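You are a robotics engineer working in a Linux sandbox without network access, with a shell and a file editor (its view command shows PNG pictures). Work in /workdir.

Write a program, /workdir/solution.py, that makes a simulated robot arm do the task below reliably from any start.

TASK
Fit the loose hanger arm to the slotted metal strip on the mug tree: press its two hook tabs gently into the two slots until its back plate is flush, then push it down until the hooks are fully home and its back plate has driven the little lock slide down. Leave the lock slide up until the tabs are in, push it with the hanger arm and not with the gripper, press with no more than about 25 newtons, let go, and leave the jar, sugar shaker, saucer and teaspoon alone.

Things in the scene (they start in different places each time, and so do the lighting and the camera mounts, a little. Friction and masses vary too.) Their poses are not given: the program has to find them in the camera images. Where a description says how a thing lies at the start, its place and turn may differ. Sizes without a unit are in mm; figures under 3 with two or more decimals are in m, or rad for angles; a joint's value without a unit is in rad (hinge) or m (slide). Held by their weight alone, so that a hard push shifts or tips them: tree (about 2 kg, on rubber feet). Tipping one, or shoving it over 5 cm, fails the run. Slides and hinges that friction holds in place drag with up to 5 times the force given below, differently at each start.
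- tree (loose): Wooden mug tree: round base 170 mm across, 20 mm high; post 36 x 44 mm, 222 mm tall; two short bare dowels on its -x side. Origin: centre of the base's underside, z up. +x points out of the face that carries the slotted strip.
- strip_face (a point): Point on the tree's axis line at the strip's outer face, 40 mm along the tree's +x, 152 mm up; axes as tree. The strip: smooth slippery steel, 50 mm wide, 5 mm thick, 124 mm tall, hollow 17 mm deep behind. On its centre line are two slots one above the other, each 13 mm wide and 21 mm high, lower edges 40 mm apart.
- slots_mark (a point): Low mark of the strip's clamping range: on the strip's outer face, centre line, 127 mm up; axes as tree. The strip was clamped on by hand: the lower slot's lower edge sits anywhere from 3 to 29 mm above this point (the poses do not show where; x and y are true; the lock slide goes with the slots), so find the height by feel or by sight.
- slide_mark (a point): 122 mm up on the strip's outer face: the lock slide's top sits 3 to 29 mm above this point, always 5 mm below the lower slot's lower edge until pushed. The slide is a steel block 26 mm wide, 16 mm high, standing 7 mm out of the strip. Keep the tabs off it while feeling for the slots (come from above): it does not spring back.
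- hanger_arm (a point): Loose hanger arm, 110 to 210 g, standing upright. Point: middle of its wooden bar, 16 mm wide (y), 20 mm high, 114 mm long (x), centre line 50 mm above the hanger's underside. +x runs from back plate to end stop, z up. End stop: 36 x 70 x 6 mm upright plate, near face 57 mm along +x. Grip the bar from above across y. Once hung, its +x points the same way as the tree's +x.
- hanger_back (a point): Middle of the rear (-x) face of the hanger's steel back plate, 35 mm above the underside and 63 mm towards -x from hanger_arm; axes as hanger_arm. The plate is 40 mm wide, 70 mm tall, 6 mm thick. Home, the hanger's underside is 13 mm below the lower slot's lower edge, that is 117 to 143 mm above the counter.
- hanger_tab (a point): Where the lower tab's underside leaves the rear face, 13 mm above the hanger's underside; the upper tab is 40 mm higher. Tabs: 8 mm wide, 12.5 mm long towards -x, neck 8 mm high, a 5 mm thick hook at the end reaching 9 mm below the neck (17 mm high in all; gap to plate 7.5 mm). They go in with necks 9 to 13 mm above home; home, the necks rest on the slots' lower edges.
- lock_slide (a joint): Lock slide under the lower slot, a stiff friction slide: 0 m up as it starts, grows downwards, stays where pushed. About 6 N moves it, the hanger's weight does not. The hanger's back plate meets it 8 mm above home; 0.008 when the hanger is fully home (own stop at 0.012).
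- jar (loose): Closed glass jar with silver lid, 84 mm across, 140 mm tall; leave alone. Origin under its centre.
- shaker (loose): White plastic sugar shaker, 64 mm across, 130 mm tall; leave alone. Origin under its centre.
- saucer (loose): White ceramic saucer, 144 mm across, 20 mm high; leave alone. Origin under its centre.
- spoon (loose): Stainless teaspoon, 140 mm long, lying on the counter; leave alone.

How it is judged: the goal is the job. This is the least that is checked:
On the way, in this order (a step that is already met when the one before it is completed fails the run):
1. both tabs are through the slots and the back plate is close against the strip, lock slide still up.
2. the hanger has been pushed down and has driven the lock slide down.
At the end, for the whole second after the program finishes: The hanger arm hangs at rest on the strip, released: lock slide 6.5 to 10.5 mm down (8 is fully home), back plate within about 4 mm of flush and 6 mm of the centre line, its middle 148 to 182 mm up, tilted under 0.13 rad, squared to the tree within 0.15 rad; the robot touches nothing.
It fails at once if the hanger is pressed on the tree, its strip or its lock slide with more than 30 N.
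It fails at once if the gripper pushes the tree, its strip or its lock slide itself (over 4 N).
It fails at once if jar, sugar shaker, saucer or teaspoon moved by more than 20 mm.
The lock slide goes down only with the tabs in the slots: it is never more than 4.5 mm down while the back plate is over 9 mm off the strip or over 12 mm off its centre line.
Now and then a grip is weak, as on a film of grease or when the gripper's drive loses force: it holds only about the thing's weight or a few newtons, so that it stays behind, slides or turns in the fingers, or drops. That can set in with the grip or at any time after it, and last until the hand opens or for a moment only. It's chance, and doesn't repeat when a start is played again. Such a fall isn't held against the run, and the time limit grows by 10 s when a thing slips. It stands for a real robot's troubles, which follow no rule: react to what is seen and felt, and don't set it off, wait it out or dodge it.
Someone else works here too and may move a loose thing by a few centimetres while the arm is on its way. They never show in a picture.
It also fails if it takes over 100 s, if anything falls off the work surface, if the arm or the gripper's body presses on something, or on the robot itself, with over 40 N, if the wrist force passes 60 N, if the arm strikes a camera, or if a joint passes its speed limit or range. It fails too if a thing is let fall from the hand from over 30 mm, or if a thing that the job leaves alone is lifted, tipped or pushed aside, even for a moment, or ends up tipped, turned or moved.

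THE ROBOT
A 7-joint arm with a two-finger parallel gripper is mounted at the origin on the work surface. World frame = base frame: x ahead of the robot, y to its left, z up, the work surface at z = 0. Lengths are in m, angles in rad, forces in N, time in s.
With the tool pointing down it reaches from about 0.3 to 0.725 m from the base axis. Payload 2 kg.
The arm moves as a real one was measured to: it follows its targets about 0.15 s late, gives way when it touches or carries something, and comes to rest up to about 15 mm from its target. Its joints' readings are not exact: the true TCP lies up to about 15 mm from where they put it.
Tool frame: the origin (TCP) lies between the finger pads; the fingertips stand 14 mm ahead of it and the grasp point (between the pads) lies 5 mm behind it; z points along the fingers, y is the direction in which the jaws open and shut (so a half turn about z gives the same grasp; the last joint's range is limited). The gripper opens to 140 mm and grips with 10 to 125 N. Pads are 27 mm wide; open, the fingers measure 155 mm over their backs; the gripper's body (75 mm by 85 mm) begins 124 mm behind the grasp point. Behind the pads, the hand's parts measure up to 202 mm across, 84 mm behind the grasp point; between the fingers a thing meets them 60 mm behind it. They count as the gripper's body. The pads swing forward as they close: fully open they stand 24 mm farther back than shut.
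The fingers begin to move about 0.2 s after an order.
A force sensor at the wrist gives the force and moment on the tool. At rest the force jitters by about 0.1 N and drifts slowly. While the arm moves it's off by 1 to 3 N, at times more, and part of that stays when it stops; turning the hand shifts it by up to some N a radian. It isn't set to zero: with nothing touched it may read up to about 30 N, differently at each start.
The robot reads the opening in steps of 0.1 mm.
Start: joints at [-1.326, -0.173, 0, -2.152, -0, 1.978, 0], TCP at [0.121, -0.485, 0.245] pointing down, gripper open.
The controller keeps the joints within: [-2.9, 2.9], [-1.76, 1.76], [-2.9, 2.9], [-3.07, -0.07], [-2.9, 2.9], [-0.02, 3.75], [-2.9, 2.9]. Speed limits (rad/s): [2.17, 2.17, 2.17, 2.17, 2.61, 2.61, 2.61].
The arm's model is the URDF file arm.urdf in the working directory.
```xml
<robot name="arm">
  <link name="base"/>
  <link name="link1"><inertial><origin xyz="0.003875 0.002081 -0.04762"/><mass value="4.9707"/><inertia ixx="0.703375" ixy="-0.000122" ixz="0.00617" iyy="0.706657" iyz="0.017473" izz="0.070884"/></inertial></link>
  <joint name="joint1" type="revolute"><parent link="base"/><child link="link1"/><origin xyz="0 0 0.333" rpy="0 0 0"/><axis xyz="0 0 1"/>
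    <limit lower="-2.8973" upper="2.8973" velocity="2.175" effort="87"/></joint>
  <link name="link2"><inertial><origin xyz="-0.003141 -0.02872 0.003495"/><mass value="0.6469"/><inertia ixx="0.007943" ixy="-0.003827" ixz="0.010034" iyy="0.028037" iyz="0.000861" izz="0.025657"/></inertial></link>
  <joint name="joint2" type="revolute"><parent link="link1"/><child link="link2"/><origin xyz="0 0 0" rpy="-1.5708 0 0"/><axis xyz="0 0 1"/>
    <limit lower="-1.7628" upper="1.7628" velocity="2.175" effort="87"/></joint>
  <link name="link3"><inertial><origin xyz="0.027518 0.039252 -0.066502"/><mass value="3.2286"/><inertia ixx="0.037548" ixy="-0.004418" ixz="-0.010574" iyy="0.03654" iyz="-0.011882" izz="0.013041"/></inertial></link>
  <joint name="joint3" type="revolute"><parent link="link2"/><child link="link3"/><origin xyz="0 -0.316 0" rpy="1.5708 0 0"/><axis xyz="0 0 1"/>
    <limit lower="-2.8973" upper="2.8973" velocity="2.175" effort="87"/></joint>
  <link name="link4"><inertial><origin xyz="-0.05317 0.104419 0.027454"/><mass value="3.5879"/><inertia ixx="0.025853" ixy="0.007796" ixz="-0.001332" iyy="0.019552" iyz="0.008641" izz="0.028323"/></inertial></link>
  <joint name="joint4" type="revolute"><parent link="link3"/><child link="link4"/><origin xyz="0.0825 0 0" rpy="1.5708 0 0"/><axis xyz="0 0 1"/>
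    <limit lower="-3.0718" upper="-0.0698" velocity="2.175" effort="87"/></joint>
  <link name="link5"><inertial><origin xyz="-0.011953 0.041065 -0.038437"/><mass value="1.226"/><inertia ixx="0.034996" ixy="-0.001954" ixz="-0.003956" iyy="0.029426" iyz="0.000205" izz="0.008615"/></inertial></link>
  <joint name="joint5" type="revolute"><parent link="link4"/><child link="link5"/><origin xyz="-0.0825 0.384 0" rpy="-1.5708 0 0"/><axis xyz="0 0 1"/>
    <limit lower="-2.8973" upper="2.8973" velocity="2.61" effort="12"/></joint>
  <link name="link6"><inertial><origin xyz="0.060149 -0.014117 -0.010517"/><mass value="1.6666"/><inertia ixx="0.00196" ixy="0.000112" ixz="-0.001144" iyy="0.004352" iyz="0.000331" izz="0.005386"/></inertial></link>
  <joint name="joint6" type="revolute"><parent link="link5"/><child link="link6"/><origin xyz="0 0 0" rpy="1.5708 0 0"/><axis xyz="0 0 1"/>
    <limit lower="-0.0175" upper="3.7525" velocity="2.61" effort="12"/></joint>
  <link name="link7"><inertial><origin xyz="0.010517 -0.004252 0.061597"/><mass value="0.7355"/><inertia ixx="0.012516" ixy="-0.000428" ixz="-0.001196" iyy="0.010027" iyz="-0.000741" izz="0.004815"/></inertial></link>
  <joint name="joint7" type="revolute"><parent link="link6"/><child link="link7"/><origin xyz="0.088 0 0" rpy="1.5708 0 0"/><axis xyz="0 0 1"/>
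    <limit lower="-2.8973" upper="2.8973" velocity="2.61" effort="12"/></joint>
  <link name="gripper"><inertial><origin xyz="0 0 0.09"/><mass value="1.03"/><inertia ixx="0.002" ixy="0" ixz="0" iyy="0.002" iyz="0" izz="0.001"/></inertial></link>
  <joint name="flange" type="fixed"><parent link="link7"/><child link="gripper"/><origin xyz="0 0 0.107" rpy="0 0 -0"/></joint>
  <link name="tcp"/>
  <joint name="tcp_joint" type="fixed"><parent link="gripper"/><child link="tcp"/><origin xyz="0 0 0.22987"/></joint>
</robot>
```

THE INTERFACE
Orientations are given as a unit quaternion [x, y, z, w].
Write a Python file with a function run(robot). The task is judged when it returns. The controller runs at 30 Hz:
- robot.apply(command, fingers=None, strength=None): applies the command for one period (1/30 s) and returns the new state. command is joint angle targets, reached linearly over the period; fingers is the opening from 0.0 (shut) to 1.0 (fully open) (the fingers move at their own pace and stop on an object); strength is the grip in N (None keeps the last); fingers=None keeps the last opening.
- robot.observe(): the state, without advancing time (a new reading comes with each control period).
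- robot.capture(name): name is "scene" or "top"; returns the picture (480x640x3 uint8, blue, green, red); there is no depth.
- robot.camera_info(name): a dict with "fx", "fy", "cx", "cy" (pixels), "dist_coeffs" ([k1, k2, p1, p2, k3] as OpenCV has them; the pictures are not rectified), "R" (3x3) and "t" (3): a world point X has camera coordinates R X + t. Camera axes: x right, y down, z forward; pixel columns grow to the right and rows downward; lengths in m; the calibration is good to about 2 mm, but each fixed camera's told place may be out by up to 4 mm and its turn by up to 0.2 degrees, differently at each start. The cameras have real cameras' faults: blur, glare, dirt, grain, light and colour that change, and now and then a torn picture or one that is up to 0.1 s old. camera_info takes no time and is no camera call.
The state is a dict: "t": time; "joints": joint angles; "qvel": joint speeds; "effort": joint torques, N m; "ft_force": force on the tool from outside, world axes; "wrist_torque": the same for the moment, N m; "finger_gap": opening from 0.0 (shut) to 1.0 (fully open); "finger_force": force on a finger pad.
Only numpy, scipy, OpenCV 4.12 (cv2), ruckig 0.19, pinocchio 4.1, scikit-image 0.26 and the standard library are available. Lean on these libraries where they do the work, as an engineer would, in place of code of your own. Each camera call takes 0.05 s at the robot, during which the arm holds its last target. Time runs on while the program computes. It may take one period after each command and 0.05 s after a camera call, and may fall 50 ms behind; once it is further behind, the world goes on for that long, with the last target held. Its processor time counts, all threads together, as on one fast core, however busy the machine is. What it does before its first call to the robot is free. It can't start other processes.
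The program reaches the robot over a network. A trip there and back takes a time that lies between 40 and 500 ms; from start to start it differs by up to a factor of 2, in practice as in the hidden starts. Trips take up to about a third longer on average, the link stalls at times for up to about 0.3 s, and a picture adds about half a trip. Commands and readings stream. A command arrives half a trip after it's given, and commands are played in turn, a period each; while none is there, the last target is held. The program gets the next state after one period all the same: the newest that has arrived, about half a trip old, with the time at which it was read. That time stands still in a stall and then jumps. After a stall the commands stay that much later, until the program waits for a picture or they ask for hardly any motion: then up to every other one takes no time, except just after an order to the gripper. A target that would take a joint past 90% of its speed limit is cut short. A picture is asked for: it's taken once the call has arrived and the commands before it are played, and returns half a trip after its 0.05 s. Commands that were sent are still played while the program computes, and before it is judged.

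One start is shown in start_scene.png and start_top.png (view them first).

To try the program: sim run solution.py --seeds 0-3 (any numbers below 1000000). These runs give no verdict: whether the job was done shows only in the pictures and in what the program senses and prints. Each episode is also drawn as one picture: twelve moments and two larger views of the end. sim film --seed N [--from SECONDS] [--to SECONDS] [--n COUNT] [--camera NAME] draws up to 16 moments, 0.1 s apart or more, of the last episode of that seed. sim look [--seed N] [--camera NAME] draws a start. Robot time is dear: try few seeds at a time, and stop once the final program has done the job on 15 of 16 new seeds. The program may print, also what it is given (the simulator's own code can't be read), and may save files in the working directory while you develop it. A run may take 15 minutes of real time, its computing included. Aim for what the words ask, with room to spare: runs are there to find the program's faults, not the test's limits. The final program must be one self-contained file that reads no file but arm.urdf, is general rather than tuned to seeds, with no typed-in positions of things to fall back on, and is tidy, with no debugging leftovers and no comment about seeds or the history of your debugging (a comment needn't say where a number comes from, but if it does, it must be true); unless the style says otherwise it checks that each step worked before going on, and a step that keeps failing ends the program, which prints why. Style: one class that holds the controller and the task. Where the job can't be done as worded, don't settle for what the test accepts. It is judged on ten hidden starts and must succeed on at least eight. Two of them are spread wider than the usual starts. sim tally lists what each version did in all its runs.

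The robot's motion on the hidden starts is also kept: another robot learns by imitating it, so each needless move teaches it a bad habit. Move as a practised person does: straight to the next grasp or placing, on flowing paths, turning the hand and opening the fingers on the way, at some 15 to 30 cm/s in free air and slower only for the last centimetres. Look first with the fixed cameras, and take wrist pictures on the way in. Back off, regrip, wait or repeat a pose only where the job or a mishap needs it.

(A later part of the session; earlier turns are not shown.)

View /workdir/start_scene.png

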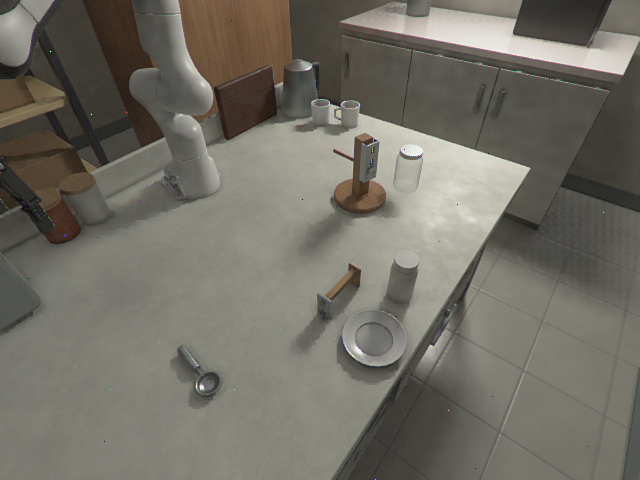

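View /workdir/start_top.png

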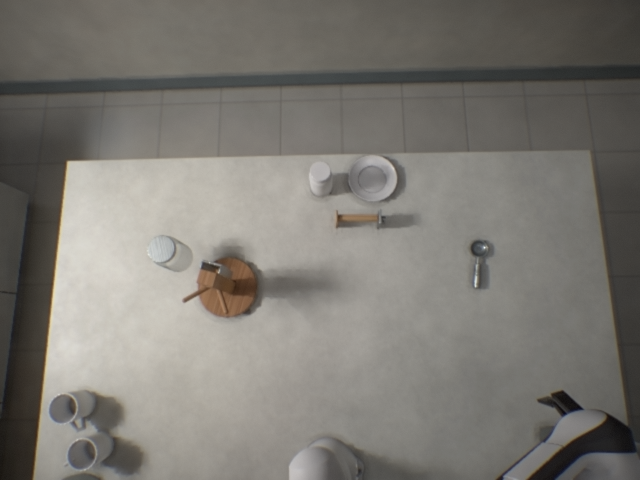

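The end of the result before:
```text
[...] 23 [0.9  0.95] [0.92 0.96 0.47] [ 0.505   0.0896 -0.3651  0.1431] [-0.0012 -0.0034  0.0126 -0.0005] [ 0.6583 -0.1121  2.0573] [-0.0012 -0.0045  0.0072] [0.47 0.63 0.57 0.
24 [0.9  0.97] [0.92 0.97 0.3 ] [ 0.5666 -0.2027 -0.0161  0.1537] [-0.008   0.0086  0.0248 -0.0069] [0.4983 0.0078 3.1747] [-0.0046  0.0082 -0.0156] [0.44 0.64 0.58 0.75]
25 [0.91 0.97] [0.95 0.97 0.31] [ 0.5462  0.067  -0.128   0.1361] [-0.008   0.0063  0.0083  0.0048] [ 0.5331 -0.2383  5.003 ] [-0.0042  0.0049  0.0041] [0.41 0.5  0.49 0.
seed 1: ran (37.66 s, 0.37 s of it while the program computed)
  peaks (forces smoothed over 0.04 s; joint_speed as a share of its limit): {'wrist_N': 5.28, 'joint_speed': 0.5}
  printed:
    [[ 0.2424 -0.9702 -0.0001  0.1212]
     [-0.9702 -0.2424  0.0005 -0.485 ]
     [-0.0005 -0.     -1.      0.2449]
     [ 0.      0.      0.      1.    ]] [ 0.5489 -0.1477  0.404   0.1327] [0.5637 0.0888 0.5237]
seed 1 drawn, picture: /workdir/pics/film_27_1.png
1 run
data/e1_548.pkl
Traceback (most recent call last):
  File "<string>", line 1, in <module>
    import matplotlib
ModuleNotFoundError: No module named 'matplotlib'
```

View /workdir/pics/film_27_1.png

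```bash
cd /workdir; cat > dev/a1.py <<'EOF'
import sys; sys.path.insert(0,'/workdir/dev')
from exp1 import *
d=pickle.load(open(sys.argv[1],'rb'))
for i,(ph,x,q,s) in enumerate(d['log']):
    if i%5==0:
        T=fk(s['joints']); r=pin.log3(T[:3,:3]@(rz(x[3])@DOWN).T)
        print(ph,'%.2f'%s['t'],(x[:3]*1000).round(1),((T[:3,3]-x[:3])*1000).round(1),(r*1000).round(0),((s['joints']-q)*1000).round(1),s['ft_force'].round(1),'%.3f %.0f'%(s['finger_gap'],s['finger_force']))
ims=[]
for name,c,im,s in d['pics']:
    if name in('start','ramp','front2'): continue
    v=make_view(d['info'][c],im); u=project(v,fk(s['joints'])[:3,3]).astype(int)
    ims.append(cv2.resize(np.clip(cv2.getRectSubPix(im,(130,130),(float(u[0]),float(u[1]-15)))*1.5,0,255).astype(np.uint8),None,fx=5,fy=5,interpolation=cv2.INTER_CUBIC))
ims=[ims[i] for i in (0,2,3,4,5,6)]
cv2.imwrite('pics/z.png',np.vstack([np.hstack(ims[:3]),np.hstack(ims[3:6])]))
EOF
python3 dev/a1.py data/e1_548.pkl
```

View /workdir/pics/z.png

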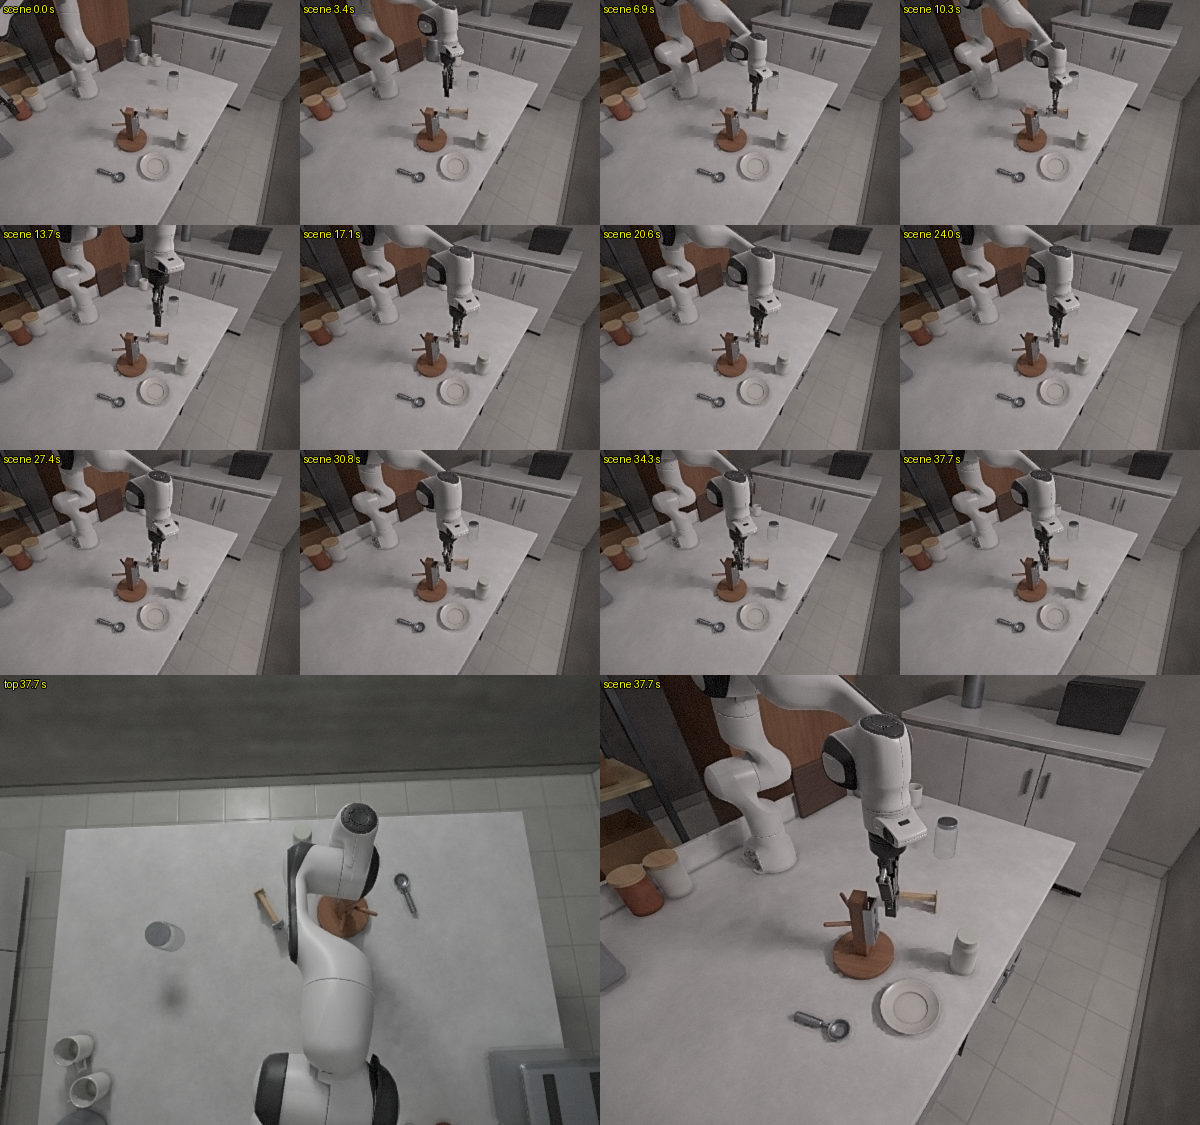

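```text
approach 0.79 [ 121.2 -485.   244.9] [-0. -0.  0.] [ 0.  0. -0.] [-0.   0.5 -0.   0.6  0.  -0.6  0. ] [ 0.5 -3.9 -1.8] 1.000 0
approach 0.95 [ 122.3 -483.5  244.8] [-1.1 -1.5  0.1] [ 0.  0. -5.] [-2.1  4.  -0.8  4.7 -0.1 -1.2  2.1] [ 0.6 -4.  -1.8] 1.000 0
approach 1.12 [ 127.6 -476.5  244.2] [-6.4 -8.5  0.7] [  0.   0. -28.] [-13.1  20.1  -3.5  23.2  -0.7  -3.6  11.7] [ 0.6 -4.1 -2.2] 0.929 0
approach 1.28 [ 139.1 -461.2  243. ] [-16.4 -22.5   0.9] [  2.   1. -74.] [-38.6  54.5  -5.2  59.9  -2.   -8.1  31.5] [ 0.2 -4.  -1.6] 0.632 0
approach 1.45 [ 158.1 -436.1  241. ] [-26.4 -41.1  -0.6] [   9.    5. -135.] [-72.5 105.3  -4.4 108.3  -4.3 -13.3  60.1] [ 0.8 -4.2 -2.2] 0.500 0
approach 1.62 [ 184.4 -401.2  238.2] [-36.7 -59.4  -0.4] [  14.   10. -195.] [-114.2  146.5   -3.   146.8   -8.3  -17.1   82.2] [-0.3 -3.6 -2.7] 0.500 0
approach 1.78 [ 217.5 -357.3  234.7] [-47.1 -74.8   2.1] [  14.   17. -251.] [-164.2  163.4   -1.   161.6  -14.3  -18.4   93. ] [-0.3 -4.1 -1.3] 0.500 0
approach 1.95 [ 256.2 -306.1  230.7] [-56.5 -86.7   3.9] [  10.   25. -297.] [-218.9  153.9    2.7  149.8  -21.6  -19.1   92.2] [ 1.5 -3.7 -2.3] 0.500 0
approach 2.12 [ 298.5 -249.9  226.2] [-63.1 -94.2   4.9] [   6.   31. -332.] [-271.1  113.3    9.5  112.8  -21.8  -24.7   81.5] [ 0.3 -3.6 -2.2] 0.500 0
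approach 2.29 [ 342.7 -191.4  221.5] [-65.7 -93.7   5.6] [  -0.   34. -344.] [-300.7   40.1   22.1   53.6  -13.9  -39.8   70.3] [ 2.1 -3.2 -1. ] 0.500 0
approach 2.46 [ 386.3 -133.5  216.9] [-69.5 -90.8   6.6] [  -6.   36. -348.] [-309.9  -42.7   37.   -10.5   -2.4  -61.2   71.5] [ 0.9 -3.2 -1.9] 0.500 0
approach 2.62 [427.4 -79.  212.6] [-72.  -88.5   8.6] [ -16.   23. -346.] [-298.5 -125.8   49.9  -80.5    7.5  -61.8   86.9] [ 2.1 -2.6  0.1] 0.500 0
approach 2.79 [464.1 -30.4 208.7] [-67.4 -75.3   8.3] [ -18.    1. -310.] [-250.4 -182.6   61.6 -145.5   16.   -34.2  106.5] [ 0.5 -2.3 -0.4] 0.500 0
approach 2.95 [494.6  10.1 205.5] [-60.9 -64.2   8. ] [  -9.  -10. -280.] [-211.9 -195.1   67.8 -174.5   21.9   -9.3  120.3] [-0.3 -2.6 -1.4] 0.500 0
approach 3.12 [518.   41.1 203. ] [-49.6 -48.6   5.9] [   5.   -9. -232.] [-161.8 -168.7   60.4 -167.4   25.     9.1  116. ] [ 1.8 -2.6 -1.5] 0.500 0
approach 3.28 [533.9  62.2 201.3] [-37.3 -32.4   3.1] [  13.   -4. -177.] [-116.1 -126.8   50.9 -137.6   24.7   16.8   98.5] [ 1.6 -1.6 -2.3] 0.500 0
approach 3.45 [542.8  73.9 200.4] [-23.9 -17.4   0.8] [  15.   -4. -120.] [-78.4 -82.3  42.8 -96.9  21.   20.7  73.9] [ 1.1 -1.7 -1.3] 0.500 0
approach 3.62 [546.1  78.3 200. ] [-11.6  -5.1  -1. ] [ 16.  -6. -70.] [-50.  -42.8  35.7 -56.6  18.2  22.4  47.2] [ 1.3 -2.1 -2.5] 0.500 0
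approach 3.78 [546.4  78.8 200. ] [-3.1  2.3 -1.9] [ 16.  -9. -37.] [-31.7 -16.5  29.1 -27.9  16.8  22.5  26.2] [ 1.1 -1.6 -1.9] 0.500 0
approach 3.96 [546.4  78.8 194.8] [0.3 4.  3.3] [ 16. -10. -24.] [-23.6 -11.9  23.3  -9.1  16.2   9.8  15.3] [ 0.6 -2.2 -1.9] 0.500 0
approach 4.12 [546.4  78.8 176.5] [ 0.5  3.4 21.4] [ 16. -10. -21.] [-21.9 -28.8  20.7  18.6  16.1 -35.   11.7] [ 0.5 -2.4 -1.4] 0.500 0
approach 4.29 [546.4  78.8 149.4] [-2.3  3.1 41. ] [ 14.   4. -20.] [ -21.4  -48.1   20.1   51.1   16.1 -100.8   11.1] [ 1.  -2.1 -0.4] 0.500 0
approach 4.45 [546.4  78.8 124.7] [-6.1  2.5 43.7] [ 12.  21. -21.] [ -21.2  -53.5   19.9   57.    16.1 -130.    10.8] [ 0.5 -2.4 -0.8] 0.500 0
approach 4.62 [546.4  78.8 111.7] [-6.6  2.2 24.7] [ 10.  28. -21.] [-21.  -30.5  19.8  36.   15.6 -92.3  10.5] [ 1.6 -2.5 -2.3] 0.500 0
approach 4.79 [546.4  78.8 110. ] [-6.   2.3  4.6] [ 10.  28. -21.] [-20.7  -1.3  19.8  17.5  14.9 -44.7  10.5] [ 0.5 -2.5 -2.6] 0.500 0
approach 4.95 [546.4  78.8 110. ] [-4.7  2.5 -1.8] [ 10.  24. -21.] [-20.5   8.8  19.8  12.1  14.8 -25.8  10.5] [ 0.6 -2.6 -2.4] 0.500 0
approach 5.12 [546.4  78.8 110. ] [-3.7  2.7 -1.6] [ 11.  21. -21.] [-20.4   8.8  19.8  12.   14.8 -22.8  10.5] [ 0.6 -2.4 -1.6] 0.500 0
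approach 5.29 [546.4  78.8 110. ] [-3.6  2.7 -1.5] [ 11.  21. -21.] [-20.4   8.8  19.8  12.   14.8 -22.5  10.5] [ 0.6 -2.3 -1.5] 0.500 0
approach 5.46 [546.4  78.8 110. ] [-3.6  2.7 -1.5] [ 11.  21. -21.] [-20.4   8.8  19.8  12.   14.8 -22.5  10.5] [ 0.7 -2.3 -1.6] 0.500 0
approach 5.62 [546.4  78.8 110. ] [-3.6  2.7 -1.5] [ 11.  21. -21.] [-20.4   8.8  19.8  12.   14.8 -22.5  10.5] [ 0.6 -2.3 -1.6] 0.500 0
down 6.23 [546.4  78.8 110. ] [-3.6  2.7 -1.5] [ 11.  21. -21.] [-20.4   8.8  19.8  12.1  14.8 -22.6  10.5] [ 0.7 -2.3 -1.6] 0.500 0
down 6.40 [546.4  78.8 106.5] [-3.6  2.7  1.9] [ 11.  21. -21.] [-20.4   3.6  19.8  15.1  14.8 -30.8  10.5] [ 0.6 -2.4 -1.5] 0.500 0
down 6.58 [546.4  78.8  94.3] [-3.7  2.7 14.1] [ 11.  21. -21.] [-20.4 -15.4  19.8  25.   14.8 -59.7  10.5] [ 0.5 -2.2 -1.2] 0.500 0
down 6.73 [546.4  78.8  76.3] [-4.8  2.4 28.3] [ 11.  21. -21.] [-20.4 -42.8  19.7  29.6  14.8 -91.4  10.5] [ 0.5 -2.9 -0.6] 0.500 0
down 6.91 [546.4  78.8  59.8] [-6.6  2.2 28.5] [ 11.  22. -21.] [-20.3 -49.8  19.7  21.5  14.8 -92.   10.3] [ 0.1 -2.4 -1.8] 0.500 0
down 7.07 [546.4  78.8  51.2] [-6.9  2.1 17.6] [ 11.  24. -21.] [-20.2 -32.2  19.7  13.9  14.8 -68.5  10. ] [ 0.8 -2.8 -2. ] 0.500 0
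down 7.23 [546.4  78.8  50. ] [-5.9  2.3  3.7] [ 11.  24. -21.] [-20.1  -5.2  19.6   9.9  14.8 -37.4   9.7] [ 0.7 -2.7 -2.8] 0.500 0
down 7.40 [546.4  78.8  50. ] [-4.7  2.5 -0.9] [ 11.  22. -21.] [-20.    5.   19.6   9.8  14.7 -25.1   9.6] [ 0.7 -2.6 -2. ] 0.500 0
down 7.58 [546.4  78.8  50. ] [-4.1  2.6 -0.8] [ 11.  20. -21.] [-19.9   5.   19.6   9.8  14.7 -23.3   9.6] [ 0.4 -2.4 -1.5] 0.500 0
down 7.74 [546.4  78.8  50. ] [-4.   2.6 -0.8] [ 11.  20. -21.] [-19.9   5.   19.6   9.8  14.7 -23.1   9.6] [ 0.5 -2.4 -1.6] 0.500 0
down 7.90 [546.4  78.8  50. ] [-4.   2.6 -0.8] [ 11.  20. -21.] [-19.9   5.   19.6   9.8  14.7 -23.1   9.6] [ 0.5 -2.4 -1.6] 0.500 0
close 8.29 [546.4  78.8  50. ] [-4.   2.7 -0.8] [ 11.  20. -21.] [-19.9   5.   19.6   9.8  14.7 -23.1   9.6] [ 0.5 -2.3 -1.6] 0.500 0
close 8.46 [546.4  78.8  50. ] [-4.   2.6 -0.8] [ 11.  20. -21.] [-19.9   5.   19.6   9.8  14.7 -23.1   9.6] [ 0.5 -2.4 -1.6] 0.483 0
close 8.62 [546.4  78.8  50. ] [-3.8  2.4 -0.8] [ 11.  20. -21.] [-19.9   5.   19.3   9.8  14.1 -22.6   9.5] [ 0.9 -2.5 -1.4] 0.191 0
close 8.79 [546.4  78.8  50. ] [-3.2  2.3 -0.2] [ 11.  18. -20.] [-19.6   4.3  18.9  10.1  13.3 -22.1   9.2] [ 0.7 -2.4 -1.5] 0.092 80
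close 8.97 [546.4  78.8  50. ] [-3.2  2.2 -0.2] [ 10.  18. -20.] [-19.5   4.4  18.8  10.   13.1 -21.9   8.8] [ 0.8 -2.3 -2.4] 0.111 14
close 9.12 [546.4  78.8  50. ] [-3.3  2.2 -0.3] [ 10.  18. -20.] [-19.4   4.4  18.8   9.9  13.1 -21.9   8.9] [ 0.5 -2.3 -2.2] 0.113 5
close 9.29 [546.4  78.8  50. ] [-3.3  2.2 -0.3] [ 10.  18. -20.] [-19.4   4.4  18.8   9.9  13.1 -21.9   8.8] [ 0.5 -2.2 -2.1] 0.113 5
close 9.46 [546.4  78.8  50. ] [-3.3  2.2 -0.3] [ 10.  18. -20.] [-19.4   4.4  18.8   9.9  13.1 -21.9   8.9] [ 0.6 -2.4 -2.2] 0.113 5
close 9.62 [546.4  78.8  50. ] [-3.3  2.2 -0.3] [ 10.  18. -20.] [-19.4   4.4  18.8   9.9  13.1 -21.9   8.9] [ 0.6 -2.4 -2.1] 0.113 5
lift 10.03 [546.4  78.8  53.1] [-3.3  2.2 -3.4] [ 10.  18. -20.] [-19.4  10.1  18.8   8.5  13.1 -14.7   8.8] [ 0.6 -2.3 -2.1] 0.113 5
lift 10.19 [546.4  78.8  70.6] [ -3.3   2.2 -20.9] [ 10.  18. -20.] [-19.4  41.6  18.8  -0.6  13.1  25.8   8.8] [ 0.6 -2.3 -2.2] 0.113 5
lift 10.37 [546.4  78.8 106.7] [ -0.8   2.7 -54.6] [ 11.  13. -19.] [-19.2  98.6  18.8 -23.3  13.1 110.8   8.9] [ 0.2 -2.5 -3.2] 0.113 5
lift 10.53 [546.4  78.8 157.1] [  8.9   4.4 -83.8] [ 14. -11. -18.] [-18.4 137.   18.8 -60.3  13.1 210.1   8.9] [ 0.6 -2.4 -4.2] 0.113 3
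lift 10.69 [546.4  78.8 212.9] [ 12.9   5.1 -95.4] [ 16. -21. -17.] [ -18.3  124.7   18.7 -107.1   13.1  255.     8.9] [ 0.8 -3.2 -2.6] 0.000 0
lift 10.87 [546.4  78.8 263.3] [ 11.9   5.  -83.4] [ 16. -28. -16.] [ -18.4   68.4   18.5 -142.4   13.1  241.     8.9] [-0.5 -2.3 -1.3] 0.000 0
lift 11.03 [546.4  78.8 299.4] [  9.    4.6 -64.8] [ 16. -32. -15.] [ -18.3   20.2   18.1 -150.7   13.1  205.2    8.9] [-0.5 -2.9 -0.7] 0.000 0
lift 11.19 [546.4  78.8 316.9] [  6.9   4.3 -36.6] [ 17. -33. -14.] [ -18.4   -7.3   17.5 -110.2   13.1  137.6    8.9] [ 0.  -2.2 -0. ] 0.000 0
lift 11.36 [546.4  78.8 320. ] [  5.9   4.1 -12. ] [ 16. -28. -13.] [-18.4 -11.2  17.  -50.9  13.1  69.9   8.9] [ 1.2 -2.1 -0.8] 0.000 0
lift 11.53 [547.   77.9 320. ] [ 3.5  4.6 -1.4] [ 15. -22. -13.] [-17.2 -12.6  17.3 -24.1  13.1  35.7  10. ] [ 0.8 -2.7 -1.1] 0.000 0
lift 11.70 [550.5  72.4 320. ] [-1.1  9.8 -1.4] [ 15. -18.  -9.] [ -9.  -20.7  19.5 -32.9  13.1  32.4  16.9] [ 0.5 -2.4 -2. ] 0.000 0
lift 11.87 [558.4  60.3 320. ] [-8.4 19.9 -2.2] [ 15. -17.  -5.] [ 10.8 -38.6  19.2 -56.   13.1  36.4  31.8] [ 0.2 -2.1 -1.7] 0.000 0
lift 12.03 [570.7  41.4 320. ] [-16.4  31.5  -2. ] [ 15. -19.   1.] [ 42.1 -63.9   9.5 -87.   12.2  43.8  47.5] [ 0.7 -2.  -1.7] 0.000 0
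lift 12.19 [586.5  17.  320. ] [-23.2  41.1  -1.9] [ 13. -23.   8.] [  67.8  -91.8    0.3 -123.8   10.4   55.7   57.9] [-0.1 -1.3 -1.2] 0.000 0
lift 12.36 [604.2 -10.3 320. ] [-26.8  45.7  -2.3] [ 12. -27.  11.] [  79.4 -116.    -6.2 -159.8    9.6   71.7   59.6] [ 0.6 -2.2 -1.8] 0.000 0
lift 12.53 [622.  -37.6 320. ] [-28.   46.1  -2.6] [ 10. -30.  12.] [  80.9 -133.5  -10.7 -189.4    9.    86.1   55.6] [ 0.2 -2.2 -1.1] 0.000 0
lift 12.69 [637.8 -62.  320. ] [-26.2  42.2  -2.8] [  7. -32.  11.] [  73.6 -140.3  -13.5 -205.7    9.    96.9   47.6] [ 0.2 -2.4 -1.2] 0.000 0
lift 12.87 [650.1 -80.9 320. ] [-20.7  32.7  -3.1] [  4. -32.   5.] [  58.8 -129.2  -16.1 -197.3    9.3   99.2   36.3] [ 1.3 -2.7 -2. ] 0.000 0
lift 13.03 [657.9 -93.1 320. ] [-14.1  22.2  -3.4] [  2. -30.  -2.] [  44.1 -106.1  -18.4 -168.8    9.9   92.    26.5] [ 0.6 -2.7 -1.1] 0.000 0
lift 13.19 [661.4 -98.5 320. ] [-7.2 12.2 -3.4] [  1. -27.  -9.] [  31.2  -74.4  -20.4 -124.5   10.6   76.3   19.1] [ 0.7 -2.5 -1.5] 0.000 0
lift 13.36 [662.  -99.4 320. ] [-0.8  4.  -3.3] [  1. -23. -14.] [ 20.9 -40.6 -21.6 -74.2  11.   56.2  14. ] [ 1.1 -2.8 -1.6] 0.000 0
lift 13.53 [662.  -99.4 317.2] [2.2 1.2 0. ] [  1. -20. -17.] [ 17.2 -20.1 -21.6 -34.5  11.1  34.   12.9] [ 1.  -2.5 -1.9] 0.000 0
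lift 13.69 [662.  -99.4 302.1] [ 2.8  1.7 15.5] [  1. -18. -16.] [ 17.   -7.3 -20.5  24.6  11.2 -14.1  12.9] [ 0.8 -2.3 -1.6] 0.000 0
lift 13.86 [662.  -99.4 274.1] [ 2.3  1.9 39.4] [  2. -12. -16.] [ 16.9   5.  -20.3 105.4  11.2 -89.2  12.9] [ 1.  -2.3 -1.1] 0.000 0
lift 14.03 [662.  -99.4 240.2] [-2.6  2.1 53.5] [  6.  15. -17.] [  16.4   12.   -20.3  157.4   11.2 -160.7   12.9] [ 0.3 -2.7 -1.2] 0.000 0
lift 14.19 [662.  -99.4 210.3] [-2.2  1.8 49.8] [  7.  25. -17.] [  16.4   11.1  -20.2  149.2   11.2 -163.4   12.9] [ 2.  -3.  -0.4] 0.000 0
lift 14.36 [662.  -99.4 192.4] [-2.4  1.7 32.1] [  7.  28. -18.] [  16.4   10.4  -19.7  104.3   11.2 -122.9   12.9] [ 0.4 -2.4 -2.2] 0.000 0
lift 14.53 [662.  -99.4 187.7] [-3.2  1.8 10.7] [  7.  27. -18.] [ 16.4  13.1 -19.2  53.2  11.2 -67.9  12.9] [ 0.5 -2.  -2.8] 0.000 0
lift 14.69 [662.  -99.4 187.7] [-3.4  2.  -0.8] [  6.  23. -18.] [ 16.4  13.7 -18.9  23.7  11.2 -33.6  12.9] [ 0.8 -2.5 -2.3] 0.000 0
lift 14.87 [662.  -99.4 187.7] [-2.2  1.8 -1.8] [  6.  19. -18.] [ 16.4  13.7 -18.8  20.2  11.2 -25.8  12.9] [ 0.8 -2.4 -1.7] 0.000 0
lift 15.03 [662.  -99.4 187.7] [-2.   1.8 -1.7] [  6.  18. -18.] [ 16.4  13.7 -18.8  20.2  11.2 -25.   12.9] [ 0.7 -2.4 -1.7] 0.000 0
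lift 15.19 [662.  -99.4 187.7] [-1.9  1.8 -1.7] [  6.  18. -18.] [ 16.4  13.7 -18.8  20.2  11.2 -24.9  12.9] [ 0.6 -2.4 -1.7] 0.000 0
lift 15.36 [662.  -99.4 187.7] [-1.9  1.8 -1.7] [  6.  18. -18.] [ 16.4  13.7 -18.8  20.2  11.2 -24.9  12.9] [ 0.6 -2.4 -1.7] 0.000 0
lift 15.53 [662.  -99.4 187.7] [-1.9  1.8 -1.7] [  6.  18. -18.] [ 16.4  13.7 -18.8  20.2  11.2 -24.9  12.9] [ 0.6 -2.4 -1.7] 0.000 0
ramp0 16.13 [663.7 -99.4 187.7] [-3.6  1.8 -1.7] [  6.  18. -18.] [ 16.1   8.2 -18.8  11.8  11.2 -22.1  12.5] [ 0.6 -2.4 -1.8] 0.000 0
ramp0 16.30 [665.8 -99.4 187.7] [-5.6  1.8 -1.7] [  6.  17. -18.] [ 15.6   1.2 -18.8   1.3  11.2 -18.3  12.1] [ 0.6 -2.3 -1.8] 0.000 0
ramp0 16.48 [667.9 -99.4 187.7] [-7.2  2.1 -1.6] [  6.  16. -17.] [ 15.2  -5.8 -18.2  -9.3  11.2 -13.4  11.6] [ 0.5 -2.5 -1.8] 0.000 0
ramp0 16.64 [670.  -99.4 187.7] [-8.7  2.4 -1.4] [  6.  15. -17.] [ 14.7 -12.9 -17.7 -19.9  11.2  -8.4  11.2] [ 0.7 -2.4 -1.7] 0.000 0
ramp0 16.81 [672.  -99.4 187.7] [-10.    2.6  -0.5] [  6.  13. -17.] [ 14.3 -20.  -17.3 -28.8  11.2  -4.7  10.7] [ 0.4 -2.4 -1.8] 0.000 0
ramp0 16.98 [674.1 -99.4 187.7] [-10.3   2.6   0.2] [  5.  10. -16.] [ 13.8 -24.7 -16.8 -34.7  11.2  -0.9  10.3] [ 0.4 -2.5 -1.7] 0.000 0
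ramp0 17.14 [676.2 -99.4 187.7] [-9.9  2.5 -0.2] [  5.   8. -16.] [ 13.4 -25.3 -16.4 -37.1  11.2   3.    9.8] [ 0.5 -2.3 -1.8] 0.000 0
ramp0 17.31 [677.  -99.4 187.7] [-7.8  2.3 -0.5] [  5.   6. -15.] [ 13.1 -20.8 -16.  -31.7  11.2   4.5   9.7] [ 0.8 -2.5 -2.1] 0.000 0
ramp0 17.47 [677.  -99.4 187.7] [-5.2  2.2 -0.5] [  4.   3. -15.] [ 13.1 -14.5 -15.7 -22.8  11.2   4.5   9.7] [ 1.  -2.4 -1.7] 0.000 0
ramp0 17.64 [677.  -99.4 187.7] [-4.1  2.  -0.8] [  4.   2. -15.] [ 13.1 -11.5 -15.7 -18.9  11.2   4.5   9.7] [ 0.7 -2.4 -1.9] 0.000 0
ramp0 18.03 [675.8 -99.4 187.7] [-2.6  2.  -0.6] [  4.   2. -15.] [ 13.4  -7.  -15.6 -11.7  11.2   2.2  10. ] [ 0.6 -2.3 -1.7] 0.000 0
ramp0 18.20 [673.7 -99.4 187.7] [-0.5  2.  -0.6] [  4.   2. -15.] [ 13.8   0.2 -15.6  -0.7  11.1  -1.6  10.4] [ 0.7 -2.2 -1.7] 0.000 0
ramp0 18.38 [671.6 -99.4 187.7] [ 1.5  2.  -0.6] [  4.   2. -15.] [ 14.2   7.4 -15.6  10.3  11.1  -5.4  10.9] [ 0.6 -2.3 -1.6] 0.000 0
ramp0 18.54 [669.5 -99.4 187.7] [ 3.6  2.  -0.6] [  4.   2. -15.] [ 14.7  14.5 -15.6  21.1  11.1  -9.1  11.3] [ 0.7 -2.2 -1.7] 0.000 0
ramp0 18.70 [667.5 -99.4 187.7] [ 5.4  1.9 -0.9] [  4.   3. -15.] [ 14.9  21.6 -15.6  31.1  11.1 -12.8  11.8] [ 0.8 -2.3 -1.5] 0.000 0
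ramp0 18.88 [665.4 -99.4 187.7] [ 6.4  1.7 -2.2] [  5.   5. -16.] [ 14.8  28.6 -15.6  39.1  11.1 -16.4  12.2] [ 0.8 -2.6 -1.6] 0.000 0
ramp0 19.03 [663.3 -99.4 187.7] [ 7.5  1.5 -3.2] [  5.   7. -16.] [ 14.8  35.5 -15.6  47.4  11.1 -19.9  12.7] [ 0.7 -2.7 -1.7] 0.000 0
ramp0 19.20 [662.  -99.4 187.7] [ 7.5  1.4 -4. ] [  5.  10. -17.] [ 14.6  38.3 -15.6  50.   11.2 -22.   12.9] [ 0.8 -2.6 -1.6] 0.000 0
ramp0 19.37 [662.  -99.4 187.7] [ 5.2  1.4 -3.7] [  6.  12. -17.] [ 14.2  32.6 -15.6  42.3  11.2 -22.   12.9] [ 1.1 -2.6 -1.9] 0.000 0
ramp0 19.53 [662.  -99.4 187.7] [ 3.7  1.5 -3.2] [  6.  12. -17.] [ 14.1  27.9 -15.7  36.8  11.2 -22.   12.9] [ 0.9 -2.7 -1.8] 0.000 0
ramp1 19.71 [662.  -98.5 187.7] [ 3.3  0.8 -3.3] [  6.  13. -17.] [ 13.1  27.6 -15.9  36.1  11.3 -22.3  11.6] [ 0.7 -2.7 -1.8] 0.000 0
ramp1 19.88 [662.  -96.5 187.7] [ 3.2 -1.3 -3.4] [  6.  13. -17.] [ 10.2  28.6 -16.1  37.5  11.4 -22.8   8.5] [ 0.8 -2.6 -1.8] 0.000 0
ramp1 20.03 [662.  -94.4 187.7] [ 3.2 -2.7 -3.5] [  6.  13. -16.] [  7.2  29.6 -15.2  38.8  11.4 -23.3   5.4] [ 0.6 -2.8 -1.8] 0.000 0
ramp1 20.20 [662.  -92.3 187.7] [ 3.3 -2.5 -3.5] [  8.  13. -13.] [  4.1  30.  -11.9  39.3  11.4 -23.8   2.3] [ 0.7 -2.2 -1.5] 0.000 0
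ramp1 20.37 [662.  -90.2 187.7] [ 3.2 -2.6 -3.5] [  9.  14. -11.] [  1.   29.9  -8.9  39.4  11.4 -24.2  -0.8] [ 0.7 -2.5 -1.9] 0.000 0
ramp1 20.53 [662.  -88.1 187.7] [ 3.  -2.7 -3.4] [10. 14. -8.] [ -2.1  29.8  -6.1  39.4  11.4 -24.7  -3.9] [ 0.9 -2.5 -1.7] 0.000 0
ramp1 20.70 [662.  -86.  187.7] [ 2.9 -2.8 -3.5] [11. 14. -5.] [ -5.2  29.8  -3.2  39.5  11.4 -25.2  -7. ] [ 0.9 -2.7 -1.4] 0.000 0
ramp1 20.88 [662.  -84.4 187.7] [ 2.7 -2.4 -3.4] [12. 14. -2.] [ -6.6  29.6  -1.1  39.2  11.3 -25.5  -9.4] [ 0.5 -3.  -2. ] 0.000 0
ramp1 21.04 [662.  -84.4 187.7] [ 2.6 -0.3 -3.4] [12. 15.  1.] [ -4.1  28.7  -0.5  38.   11.2 -25.5  -9.3] [ 0.7 -2.6 -1.6] 0.000 0
ramp1 21.21 [662.  -84.4 187.7] [ 2.5  0.8 -3.4] [12. 15.  2.] [ -2.6  28.1  -0.5  37.1  11.2 -25.5  -9.3] [ 0.9 -2.6 -1.8] 0.000 0
ramp1 21.61 [662.  -84.8 187.7] [ 2.5  1.2 -3.4] [12. 15.  2.] [ -2.1  27.8  -0.3  36.7  11.1 -25.4  -8.6] [ 0.8 -2.7 -1.7] 0.000 0
ramp1 21.77 [662.  -86.9 187.7] [ 2.5  3.3 -3.4] [12. 15.  2.] [  0.7  26.9   0.   35.3  11.  -25.   -5.5] [ 0.8 -2.6 -1.7] 0.000 0
ramp1 21.93 [662.  -89.  187.7] [ 2.5  5.4 -3.4] [12. 15.  2.] [  3.8  26.    0.1  34.   11.  -24.5  -2.4] [ 0.9 -2.5 -1.8] 0.000 0
ramp1 22.10 [662.  -91.  187.7] [ 2.4  7.1 -3.4] [12. 15.  2.] [  6.6  25.   -0.2  32.5  11.  -24.    0.7] [ 0.9 -2.3 -1.7] 0.000 0
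ramp1 22.27 [662.  -93.1 187.7] [ 2.1  7.  -3.4] [12. 15. -2.] [  7.1  24.1  -0.9  31.1  11.  -23.6   3.8] [ 1.2 -2.5 -1.8] 0.000 0
ramp1 22.43 [662.  -95.2 187.7] [ 1.8  6.8 -3.4] [12. 15. -5.] [  6.8  23.1  -1.   29.6  11.  -23.1   6.9] [ 0.8 -2.4 -1.7] 0.000 0
ramp1 22.60 [662.  -97.3 187.7] [ 1.6  7.  -3.4] [12. 15. -8.] [  7.1  22.1  -1.   28.1  11.  -22.6  10. ] [ 0.7 -2.  -1.5] 0.000 0
ramp1 22.77 [662.  -99.4 187.7] [ 1.3  7.1 -3.4] [ 12.  15. -11.] [  7.1  21.1  -1.   26.6  11.  -22.   13.1] [ 1.1 -2.3 -1.5] 0.000 0
ramp1 22.94 [662.  -99.4 187.7] [ 1.   5.2 -3.4] [ 12.  15. -14.] [  4.6  21.1  -1.4  26.6  11.1 -22.   13. ] [ 0.9 -2.  -1.4] 0.000 0
ramp1 23.10 [662.  -99.4 187.7] [ 0.9  3.9 -3.4] [ 12.  15. -16.] [  2.7  21.1  -1.5  26.6  11.2 -22.   12.9] [ 0.5 -2.2 -1.7] 0.000 0
ramp1 23.27 [662.  -99.4 187.7] [ 0.9  3.8 -3.4] [ 12.  15. -16.] [  2.7  21.   -1.5  26.6  11.2 -22.   12.9] [ 0.7 -2.  -1.6] 0.000 0
ramp2 23.44 [662.  -99.4 189.8] [ 0.9  3.8 -5.5] [ 12.  15. -16.] [  2.7  22.3  -1.5  23.1  11.2 -17.3  12.9] [ 0.8 -2.2 -1.7] 0.000 0
ramp2 23.60 [662.  -99.4 191.9] [ 0.9  3.8 -7.5] [ 12.  15. -16.] [  2.7  23.3  -1.5  19.5  11.2 -12.5  12.9] [ 0.8 -2.3 -1.7] 0.000 0
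ramp2 23.77 [662.  -99.4 194. ] [ 1.2  3.8 -7.9] [ 12.  12. -16.] [ 2.7 22.1 -1.5 15.9 11.2 -7.7 12.9] [ 0.9 -2.4 -1.8] 0.000 0
ramp2 23.94 [662.  -99.4 196. ] [ 1.8  3.7 -7.5] [ 11.   9. -16.] [ 2.7 19.6 -1.5 12.3 11.2 -3.  12.9] [ 1.  -2.3 -1.9] 0.000 0
ramp2 24.11 [662.  -99.4 198.1] [ 2.2  3.7 -7.8] [ 11.   6. -16.] [ 2.7 18.  -1.5  8.6 11.2  1.9 12.9] [ 0.6 -2.4 -2. ] 0.000 0
ramp2 24.27 [662.  -99.4 200.2] [ 2.6  3.6 -8.2] [ 10.   3. -16.] [ 2.7 16.8 -1.5  5.3 11.2  6.7 12.9] [ 0.7 -2.5 -1.6] 0.000 0
ramp2 24.44 [662.  -99.4 202.3] [ 3.6  3.4 -8.1] [ 10.  -0. -16.] [ 2.7 15.9 -1.5  3.2 11.2 11.5 12.9] [ 0.6 -2.4 -1.8] 0.000 0
ramp2 24.60 [662.  -99.4 202.7] [ 4.5  3.3 -6.6] [  9.  -4. -16.] [ 2.7 14.6 -1.5  4.4 11.2 12.5 12.9] [ 0.7 -2.4 -2. ] 0.000 0
ramp2 24.77 [662.  -99.4 202.7] [ 5.3  3.2 -5. ] [  9.  -6. -16.] [ 2.7 13.3 -1.5  6.  11.2 12.5 12.9] [ 0.9 -2.4 -1.7] 0.000 0
ramp2 24.94 [662.  -99.4 202.7] [ 5.4  3.2 -4.8] [  9.  -7. -16.] [ 2.7 13.1 -1.5  6.1 11.2 12.5 12.9] [ 0.7 -2.4 -1.8] 0.000 0
ramp2 25.33 [662.  -99.4 201. ] [ 5.4  3.2 -3.1] [  9.  -7. -16.] [ 2.7 12.3 -1.5  9.1 11.2  8.6 12.9] [ 0.8 -2.3 -1.8] 0.000 0
ramp2 25.49 [662.  -99.4 199. ] [ 5.4  3.2 -1.1] [  9.  -7. -16.] [ 2.7 11.2 -1.5 12.8 11.2  3.8 12.9] [ 0.8 -2.4 -1.8] 0.000 0
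ramp2 25.66 [662.  -99.4 196.9] [5.4 3.2 1. ] [  9.  -7. -16.] [ 2.7 10.1 -1.5 16.5 11.2 -1.  12.9] [ 0.8 -2.4 -1.7] 0.000 0
ramp2 25.83 [662.  -99.4 194.8] [4.4 3.3 1.9] [  9.  -4. -16.] [ 2.7  8.9 -1.5 17.7 11.2 -5.8 12.9] [ 0.9 -2.3 -1.5] 0.000 0
ramp2 26.00 [662.  -99.4 192.7] [2.8 3.6 2.1] [ 10.  -0. -16.] [  2.7   7.7  -1.5  17.2  11.2 -10.6  12.9] [ 0.8 -2.5 -1.6] 0.000 0
ramp2 26.16 [662.  -99.4 190.6] [1.4 3.8 2.5] [ 10.   3. -16.] [  2.7   6.5  -1.5  17.3  11.2 -15.4  12.9] [ 0.6 -2.6 -1.8] 0.000 0
ramp2 26.32 [662.  -99.4 188.5] [0.1 4.  3. ] [ 11.   7. -16.] [  2.7   5.3  -1.5  17.4  11.2 -20.1  12.9] [ 1.2 -2.4 -1.8] 0.000 0
ramp2 26.50 [662.  -99.4 187.7] [-1.4  4.2  2.1] [ 11.  10. -16.] [  2.7   4.8  -1.5  15.1  11.2 -22.   12.9] [ 0.9 -2.5 -2.1] 0.000 0
ramp2 26.67 [662.  -99.4 187.7] [-2.7  4.4  0.5] [ 12.  13. -16.] [  2.7   4.8  -1.5  11.8  11.2 -22.   12.9] [ 0.8 -2.5 -1.8] 0.000 0
ramp2 26.82 [662.  -99.4 187.7] [-2.9  4.4  0.3] [ 12.  14. -16.] [  2.7   4.8  -1.5  11.3  11.2 -22.   12.9] [ 0.8 -2.6 -1.6] 0.000 0
touch 27.23 [660.9 -99.8 187.7] [-1.8  4.9  0.3] [ 12.  14. -16.] [  3.5   8.2  -1.3  16.4  11.1 -23.8  13.9] [ 0.9 -2.6 -1.6] 0.000 0
touch 27.39 [ 659.1 -100.6  187.7] [-0.   5.7  0.2] [ 12.  14. -16.] [  5.   13.9  -1.2  24.9  11.1 -26.6  15.5] [ 0.9 -2.5 -1.6] 0.000 0
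touch 27.56 [ 657.3 -101.4  187.7] [ 1.2  6.1 -0.4] [ 12.  15. -16.] [  5.8  19.5  -1.2  32.1  11.1 -29.4  17.1] [ 1.  -2.5 -1.7] 0.000 0
touch 27.73 [ 655.4 -102.2  187.7] [ 2.1  5.7 -1.3] [ 12.  17. -17.] [  5.5  25.2  -1.2  38.4  11.1 -32.2  17.8] [ 0.9 -2.4 -1.7] 0.000 0
touch 27.89 [ 653.6 -103.   187.7] [ 3.2  5.5 -2.2] [ 13.  19. -18.] [  5.4  30.8  -1.2  44.7  11.1 -34.2  17.9] [ 0.9 -2.2 -1.8] 0.000 0
touch 28.06 [ 651.7 -103.8  187.7] [ 4.4  5.4 -3.1] [ 13.  20. -18.] [  5.6  36.3  -1.2  50.9  11.1 -35.8  18.1] [ 1.  -2.3 -1.8] 0.000 0
touch 28.23 [ 649.9 -104.6  187.7] [ 5.2  5.3 -3.6] [ 13.  20. -18.] [  5.7  39.9  -1.2  55.   11.1 -37.1  18.2] [ 1.2 -2.3 -1.8] 0.000 0
touch 28.40 [ 648.1 -105.4  187.7] [ 5.2  5.2 -3.3] [ 13.  20. -18.] [  5.6  39.7  -1.2  55.5  11.1 -37.9  18.1] [ 1.1 -2.7 -1.8] 0.000 0
touch 28.56 [ 646.2 -106.1  187.7] [ 5.1  5.3 -3.1] [ 13.  21. -18.] [  5.7  39.5  -1.2  55.5  11.1 -38.3  18.2] [ 0.9 -2.7 -1.7] 0.000 0
touch 28.73 [ 644.4 -106.9  187.7] [ 5.1  5.3 -3.2] [ 13.  21. -18.] [  5.7  39.4  -1.2  55.   11.1 -38.1  18.2] [ 0.7 -2.4 -1.8] 0.000 0
touch 28.90 [ 642.5 -107.7  187.7] [ 5.   5.3 -3.2] [ 13.  21. -18.] [  5.7  39.1  -1.2  54.3  11.1 -37.8  18.2] [ 1.  -2.3 -1.8] 0.000 0
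touch 29.06 [ 640.7 -108.5  187.7] [ 5.1  5.3 -3.2] [ 13.  21. -18.] [  5.8  39.2  -1.2  54.5  11.1 -37.9  18.2] [ 1.1 -2.3 -1.9] 0.000 0
touch 29.23 [ 638.9 -109.3  187.7] [ 5.   5.3 -3.2] [ 13.  21. -18.] [  5.7  38.8  -1.2  53.8  11.1 -37.6  18.2] [ 0.8 -2.3 -1.9] 0.000 0
touch 29.40 [ 637.  -110.1  187.7] [ 5.   5.3 -3.2] [ 13.  21. -18.] [  5.8  38.7  -1.2  53.5  11.1 -37.5  18.2] [ 0.7 -2.2 -1.8] 0.000 0
touch 29.56 [ 635.2 -110.9  187.7] [ 5.1  5.3 -3.2] [ 13.  21. -18.] [  5.9  38.9  -1.2  53.6  11.1 -37.6  18.3] [ 1.3 -2.3 -1.6] 0.000 0
touch 29.73 [ 633.3 -111.6  187.7] [ 5.1  5.3 -3.2] [ 13.  21. -18.] [  5.9  38.8  -1.2  53.3  11.1 -37.5  18.3] [ 0.9 -2.4 -1.7] 0.000 0
touch 29.89 [ 631.5 -112.4  187.7] [ 5.1  5.3 -3.2] [ 13.  21. -18.] [  6.   38.7  -1.2  53.   11.1 -37.4  18.3] [ 1.  -2.5 -1.8] 0.000 0
touch 30.07 [ 629.7 -113.2  187.7] [ 5.   5.3 -3.2] [ 13.  21. -18.] [  5.9  38.3  -1.2  52.4  11.1 -37.2  18.2] [ 0.7 -2.4 -1.5] 0.000 0
touch 30.23 [ 627.8 -114.   187.7] [ 5.   5.3 -3.2] [ 13.  21. -18.] [  6.   38.5  -1.2  52.5  11.1 -37.2  18.3] [ 1.  -2.3 -1.9] 0.000 0
touch 30.40 [ 626.  -114.8  187.7] [ 4.9  5.3 -3.2] [ 14.  21. -18.] [  6.   38.1  -1.2  51.8  11.1 -37.   18.2] [ 1.  -2.  -1.8] 0.000 0
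touch 30.56 [ 624.1 -115.6  187.7] [ 5.   5.3 -3.2] [ 14.  21. -18.] [  6.1  38.3  -1.1  52.   11.1 -37.   18.3] [ 1.1 -2.2 -1.7] 0.000 0
touch 30.73 [ 622.3 -116.4  187.7] [ 5.   5.3 -3.2] [ 14.  21. -18.] [  6.1  38.2  -1.1  51.7  11.1 -36.9  18.3] [ 0.8 -2.2 -1.8] 0.000 0
touch 30.89 [ 620.5 -117.1  187.7] [ 5.   5.4 -3.2] [ 14.  21. -18.] [  6.1  38.1  -1.1  51.5  11.1 -36.9  18.4] [ 0.9 -2.4 -1.5] 0.000 0
touch 31.06 [ 618.6 -117.9  187.7] [ 5.   5.4 -3.2] [ 14.  22. -18.] [  6.2  38.1  -1.1  51.2  11.1 -36.8  18.4] [ 0.8 -2.4 -1.9] 0.000 0
touch 31.23 [ 616.8 -118.7  187.7] [ 5.   5.4 -3.2] [ 14.  22. -18.] [  6.2  38.   -1.1  51.   11.1 -36.7  18.4] [ 0.8 -2.3 -1.6] 0.000 0
touch 31.40 [ 615.  -119.5  187.7] [ 4.9  5.3 -3.2] [ 14.  22. -18.] [  6.2  37.6  -1.1  50.4  11.1 -36.5  18.3] [ 0.8 -2.5 -1.6] 0.000 0
touch 31.56 [ 613.1 -120.3  187.7] [ 5.   5.4 -3.2] [ 14.  22. -18.] [  6.3  37.8  -1.1  50.5  11.1 -36.5  18.4] [ 0.9 -2.5 -1.5] 0.000 0
touch 31.73 [ 611.3 -121.1  187.7] [ 4.9  5.3 -3.2] [ 14.  22. -18.] [  6.2  37.5  -1.1  49.9  11.1 -36.3  18.3] [ 0.5 -2.5 -1.5] 0.000 0
touch 31.90 [ 609.4 -121.9  187.7] [ 4.9  5.3 -3.2] [ 14.  22. -18.] [  6.3  37.4  -1.1  49.7  11.1 -36.2  18.4] [ 0.7 -2.4 -1.9] 0.000 0
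touch 32.07 [ 607.6 -122.6  187.7] [ 4.9  5.3 -3.2] [ 14.  22. -18.] [  6.3  37.3  -1.1  49.5  11.1 -36.1  18.4] [ 0.9 -2.4 -1.9] 0.000 0
touch 32.23 [ 605.8 -123.4  187.7] [ 5.   5.4 -3.2] [ 14.  22. -18.] [  6.4  37.5  -1.1  49.6  11.1 -36.2  18.5] [ 0.6 -2.6 -1.8] 0.000 0
touch 32.40 [ 603.9 -124.2  187.7] [ 4.9  5.3 -3.2] [ 14.  22. -18.] [  6.3  37.2  -1.1  49.   11.1 -36.   18.4] [ 0.8 -2.3 -1.9] 0.000 0
touch 32.57 [ 602.1 -125.   187.7] [ 4.8  5.4 -3.2] [ 14.  22. -18.] [  6.4  37.1  -1.1  48.8  11.1 -35.9  18.4] [ 0.8 -2.5 -1.7] 0.000 0
touch 32.73 [ 600.2 -125.8  187.7] [ 4.9  5.4 -3.2] [ 14.  22. -18.] [  6.5  37.3  -1.1  48.9  11.1 -35.9  18.5] [ 0.8 -2.5 -1.5] 0.000 0
touch 32.89 [ 598.4 -126.6  187.7] [ 4.9  5.4 -3.2] [ 14.  22. -18.] [  6.5  37.3  -1.1  48.7  11.1 -35.8  18.5] [ 0.9 -2.3 -1.5] 0.000 0
touch 33.06 [ 596.6 -127.4  187.7] [ 4.9  5.4 -3.2] [ 14.  22. -18.] [  6.6  37.2  -1.1  48.5  11.1 -35.8  18.5] [ 0.6 -2.6 -1.6] 0.000 0
touch 33.23 [ 594.7 -128.2  187.7] [ 4.8  5.4 -3.2] [ 14.  22. -18.] [  6.5  36.9  -1.1  48.   11.1 -35.6  18.5] [ 0.7 -2.5 -1.4] 0.000 0
touch 33.39 [ 592.9 -128.9  187.7] [ 4.9  5.4 -3.2] [ 14.  22. -18.] [  6.6  37.1  -1.1  48.1  11.1 -35.6  18.6] [ 0.8 -2.6 -1.9] 0.000 0
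touch 33.56 [ 591.  -129.7  187.7] [ 4.9  5.4 -3.2] [ 14.  22. -18.] [  6.7  37.   -1.1  47.9  11.1 -35.5  18.6] [ 0.5 -2.2 -1.8] 0.000 0
touch 33.73 [ 589.2 -130.5  187.7] [ 4.9  5.4 -3.3] [ 15.  22. -18.] [  6.7  37.   -1.   47.7  11.1 -35.4  18.6] [ 0.8 -2.4 -1.8] 0.000 0
touch 33.89 [ 588.5 -130.8  187.7] [ 3.8  5.  -3.2] [ 15.  22. -18.] [  5.8  34.   -1.3  43.6  11.1 -34.3  17.4] [ 0.8 -2.5 -1.8] 0.000 0
touch 34.07 [ 588.5 -130.8  187.7] [ 2.   4.2 -3.2] [ 15.  22. -18.] [  4.1  29.1  -1.5  36.8  11.2 -32.4  15.5] [ 0.9 -2.8 -1.8] 0.000 0
touch 34.23 [ 588.5 -130.8  187.7] [ 1.6  4.1 -3.1] [ 14.  21. -18.] [  3.8  27.   -1.5  34.1  11.2 -30.9  15.1] [ 0.9 -2.5 -1.7] 0.000 0
touch 34.39 [ 588.5 -130.8  187.7] [ 1.6  4.1 -3.2] [ 14.  21. -18.] [  3.8  26.9  -1.5  33.7  11.2 -30.4  15.1] [ 0.8 -2.5 -1.7] 0.000 0
touch 34.56 [ 588.5 -130.8  187.7] [ 1.6  4.1 -3.2] [ 14.  21. -18.] [  3.8  26.9  -1.5  33.7  11.2 -30.3  15.1] [ 0.9 -2.6 -1.6] 0.000 0
touch 34.73 [ 588.5 -130.8  187.7] [ 1.6  4.1 -3.2] [ 14.  21. -18.] [  3.8  26.9  -1.5  33.7  11.2 -30.3  15.1] [ 0.9 -2.5 -1.6] 0.000 0
touch 35.33 [ 591.2 -129.6  187.7] [-1.1  2.9 -3.2] [ 14.  21. -18.] [  1.6  19.6  -2.2  23.7  11.3 -27.6  12.1] [ 0.9 -2.6 -1.6] 0.000 0
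touch 35.50 [ 595.8 -127.7  187.7] [-5.6  0.9 -3.2] [ 14.  21. -18.] [ -2.9   7.4  -2.5   7.   11.4 -22.7   7.3] [ 0.9 -2.7 -1.6] 0.000 0
touch 35.67 [ 600.4 -125.7  187.7] [-9.2 -1.1 -2.9] [ 14.  18. -18.] [ -7.6  -4.9  -2.3 -10.   11.4 -15.    2.6] [ 0.9 -2.5 -1.6] 0.000 0
touch 35.83 [ 605.  -123.7  187.7] [-12.1  -1.3  -2.3] [ 13.  14. -14.] [-11.  -17.4   0.  -26.3  11.4  -7.6  -2.1] [ 0.6 -2.2 -1.9] 0.000 0
touch 36.01 [ 609.6 -121.8  187.7] [-13.7  -0.4  -0.1] [13.  9. -9.] [-11.  -29.3   0.9 -38.4  11.4  -2.6  -6.6] [ 0.2 -2.5 -1.6] 0.000 0
touch 36.17 [ 614.2 -119.8  187.7] [-14.   -0.5   0.5] [12.  6. -4.] [-11.1 -34.4   0.9 -44.9  11.4   2.5 -11.2] [ 0.3 -2.6 -1.7] 0.000 0
```

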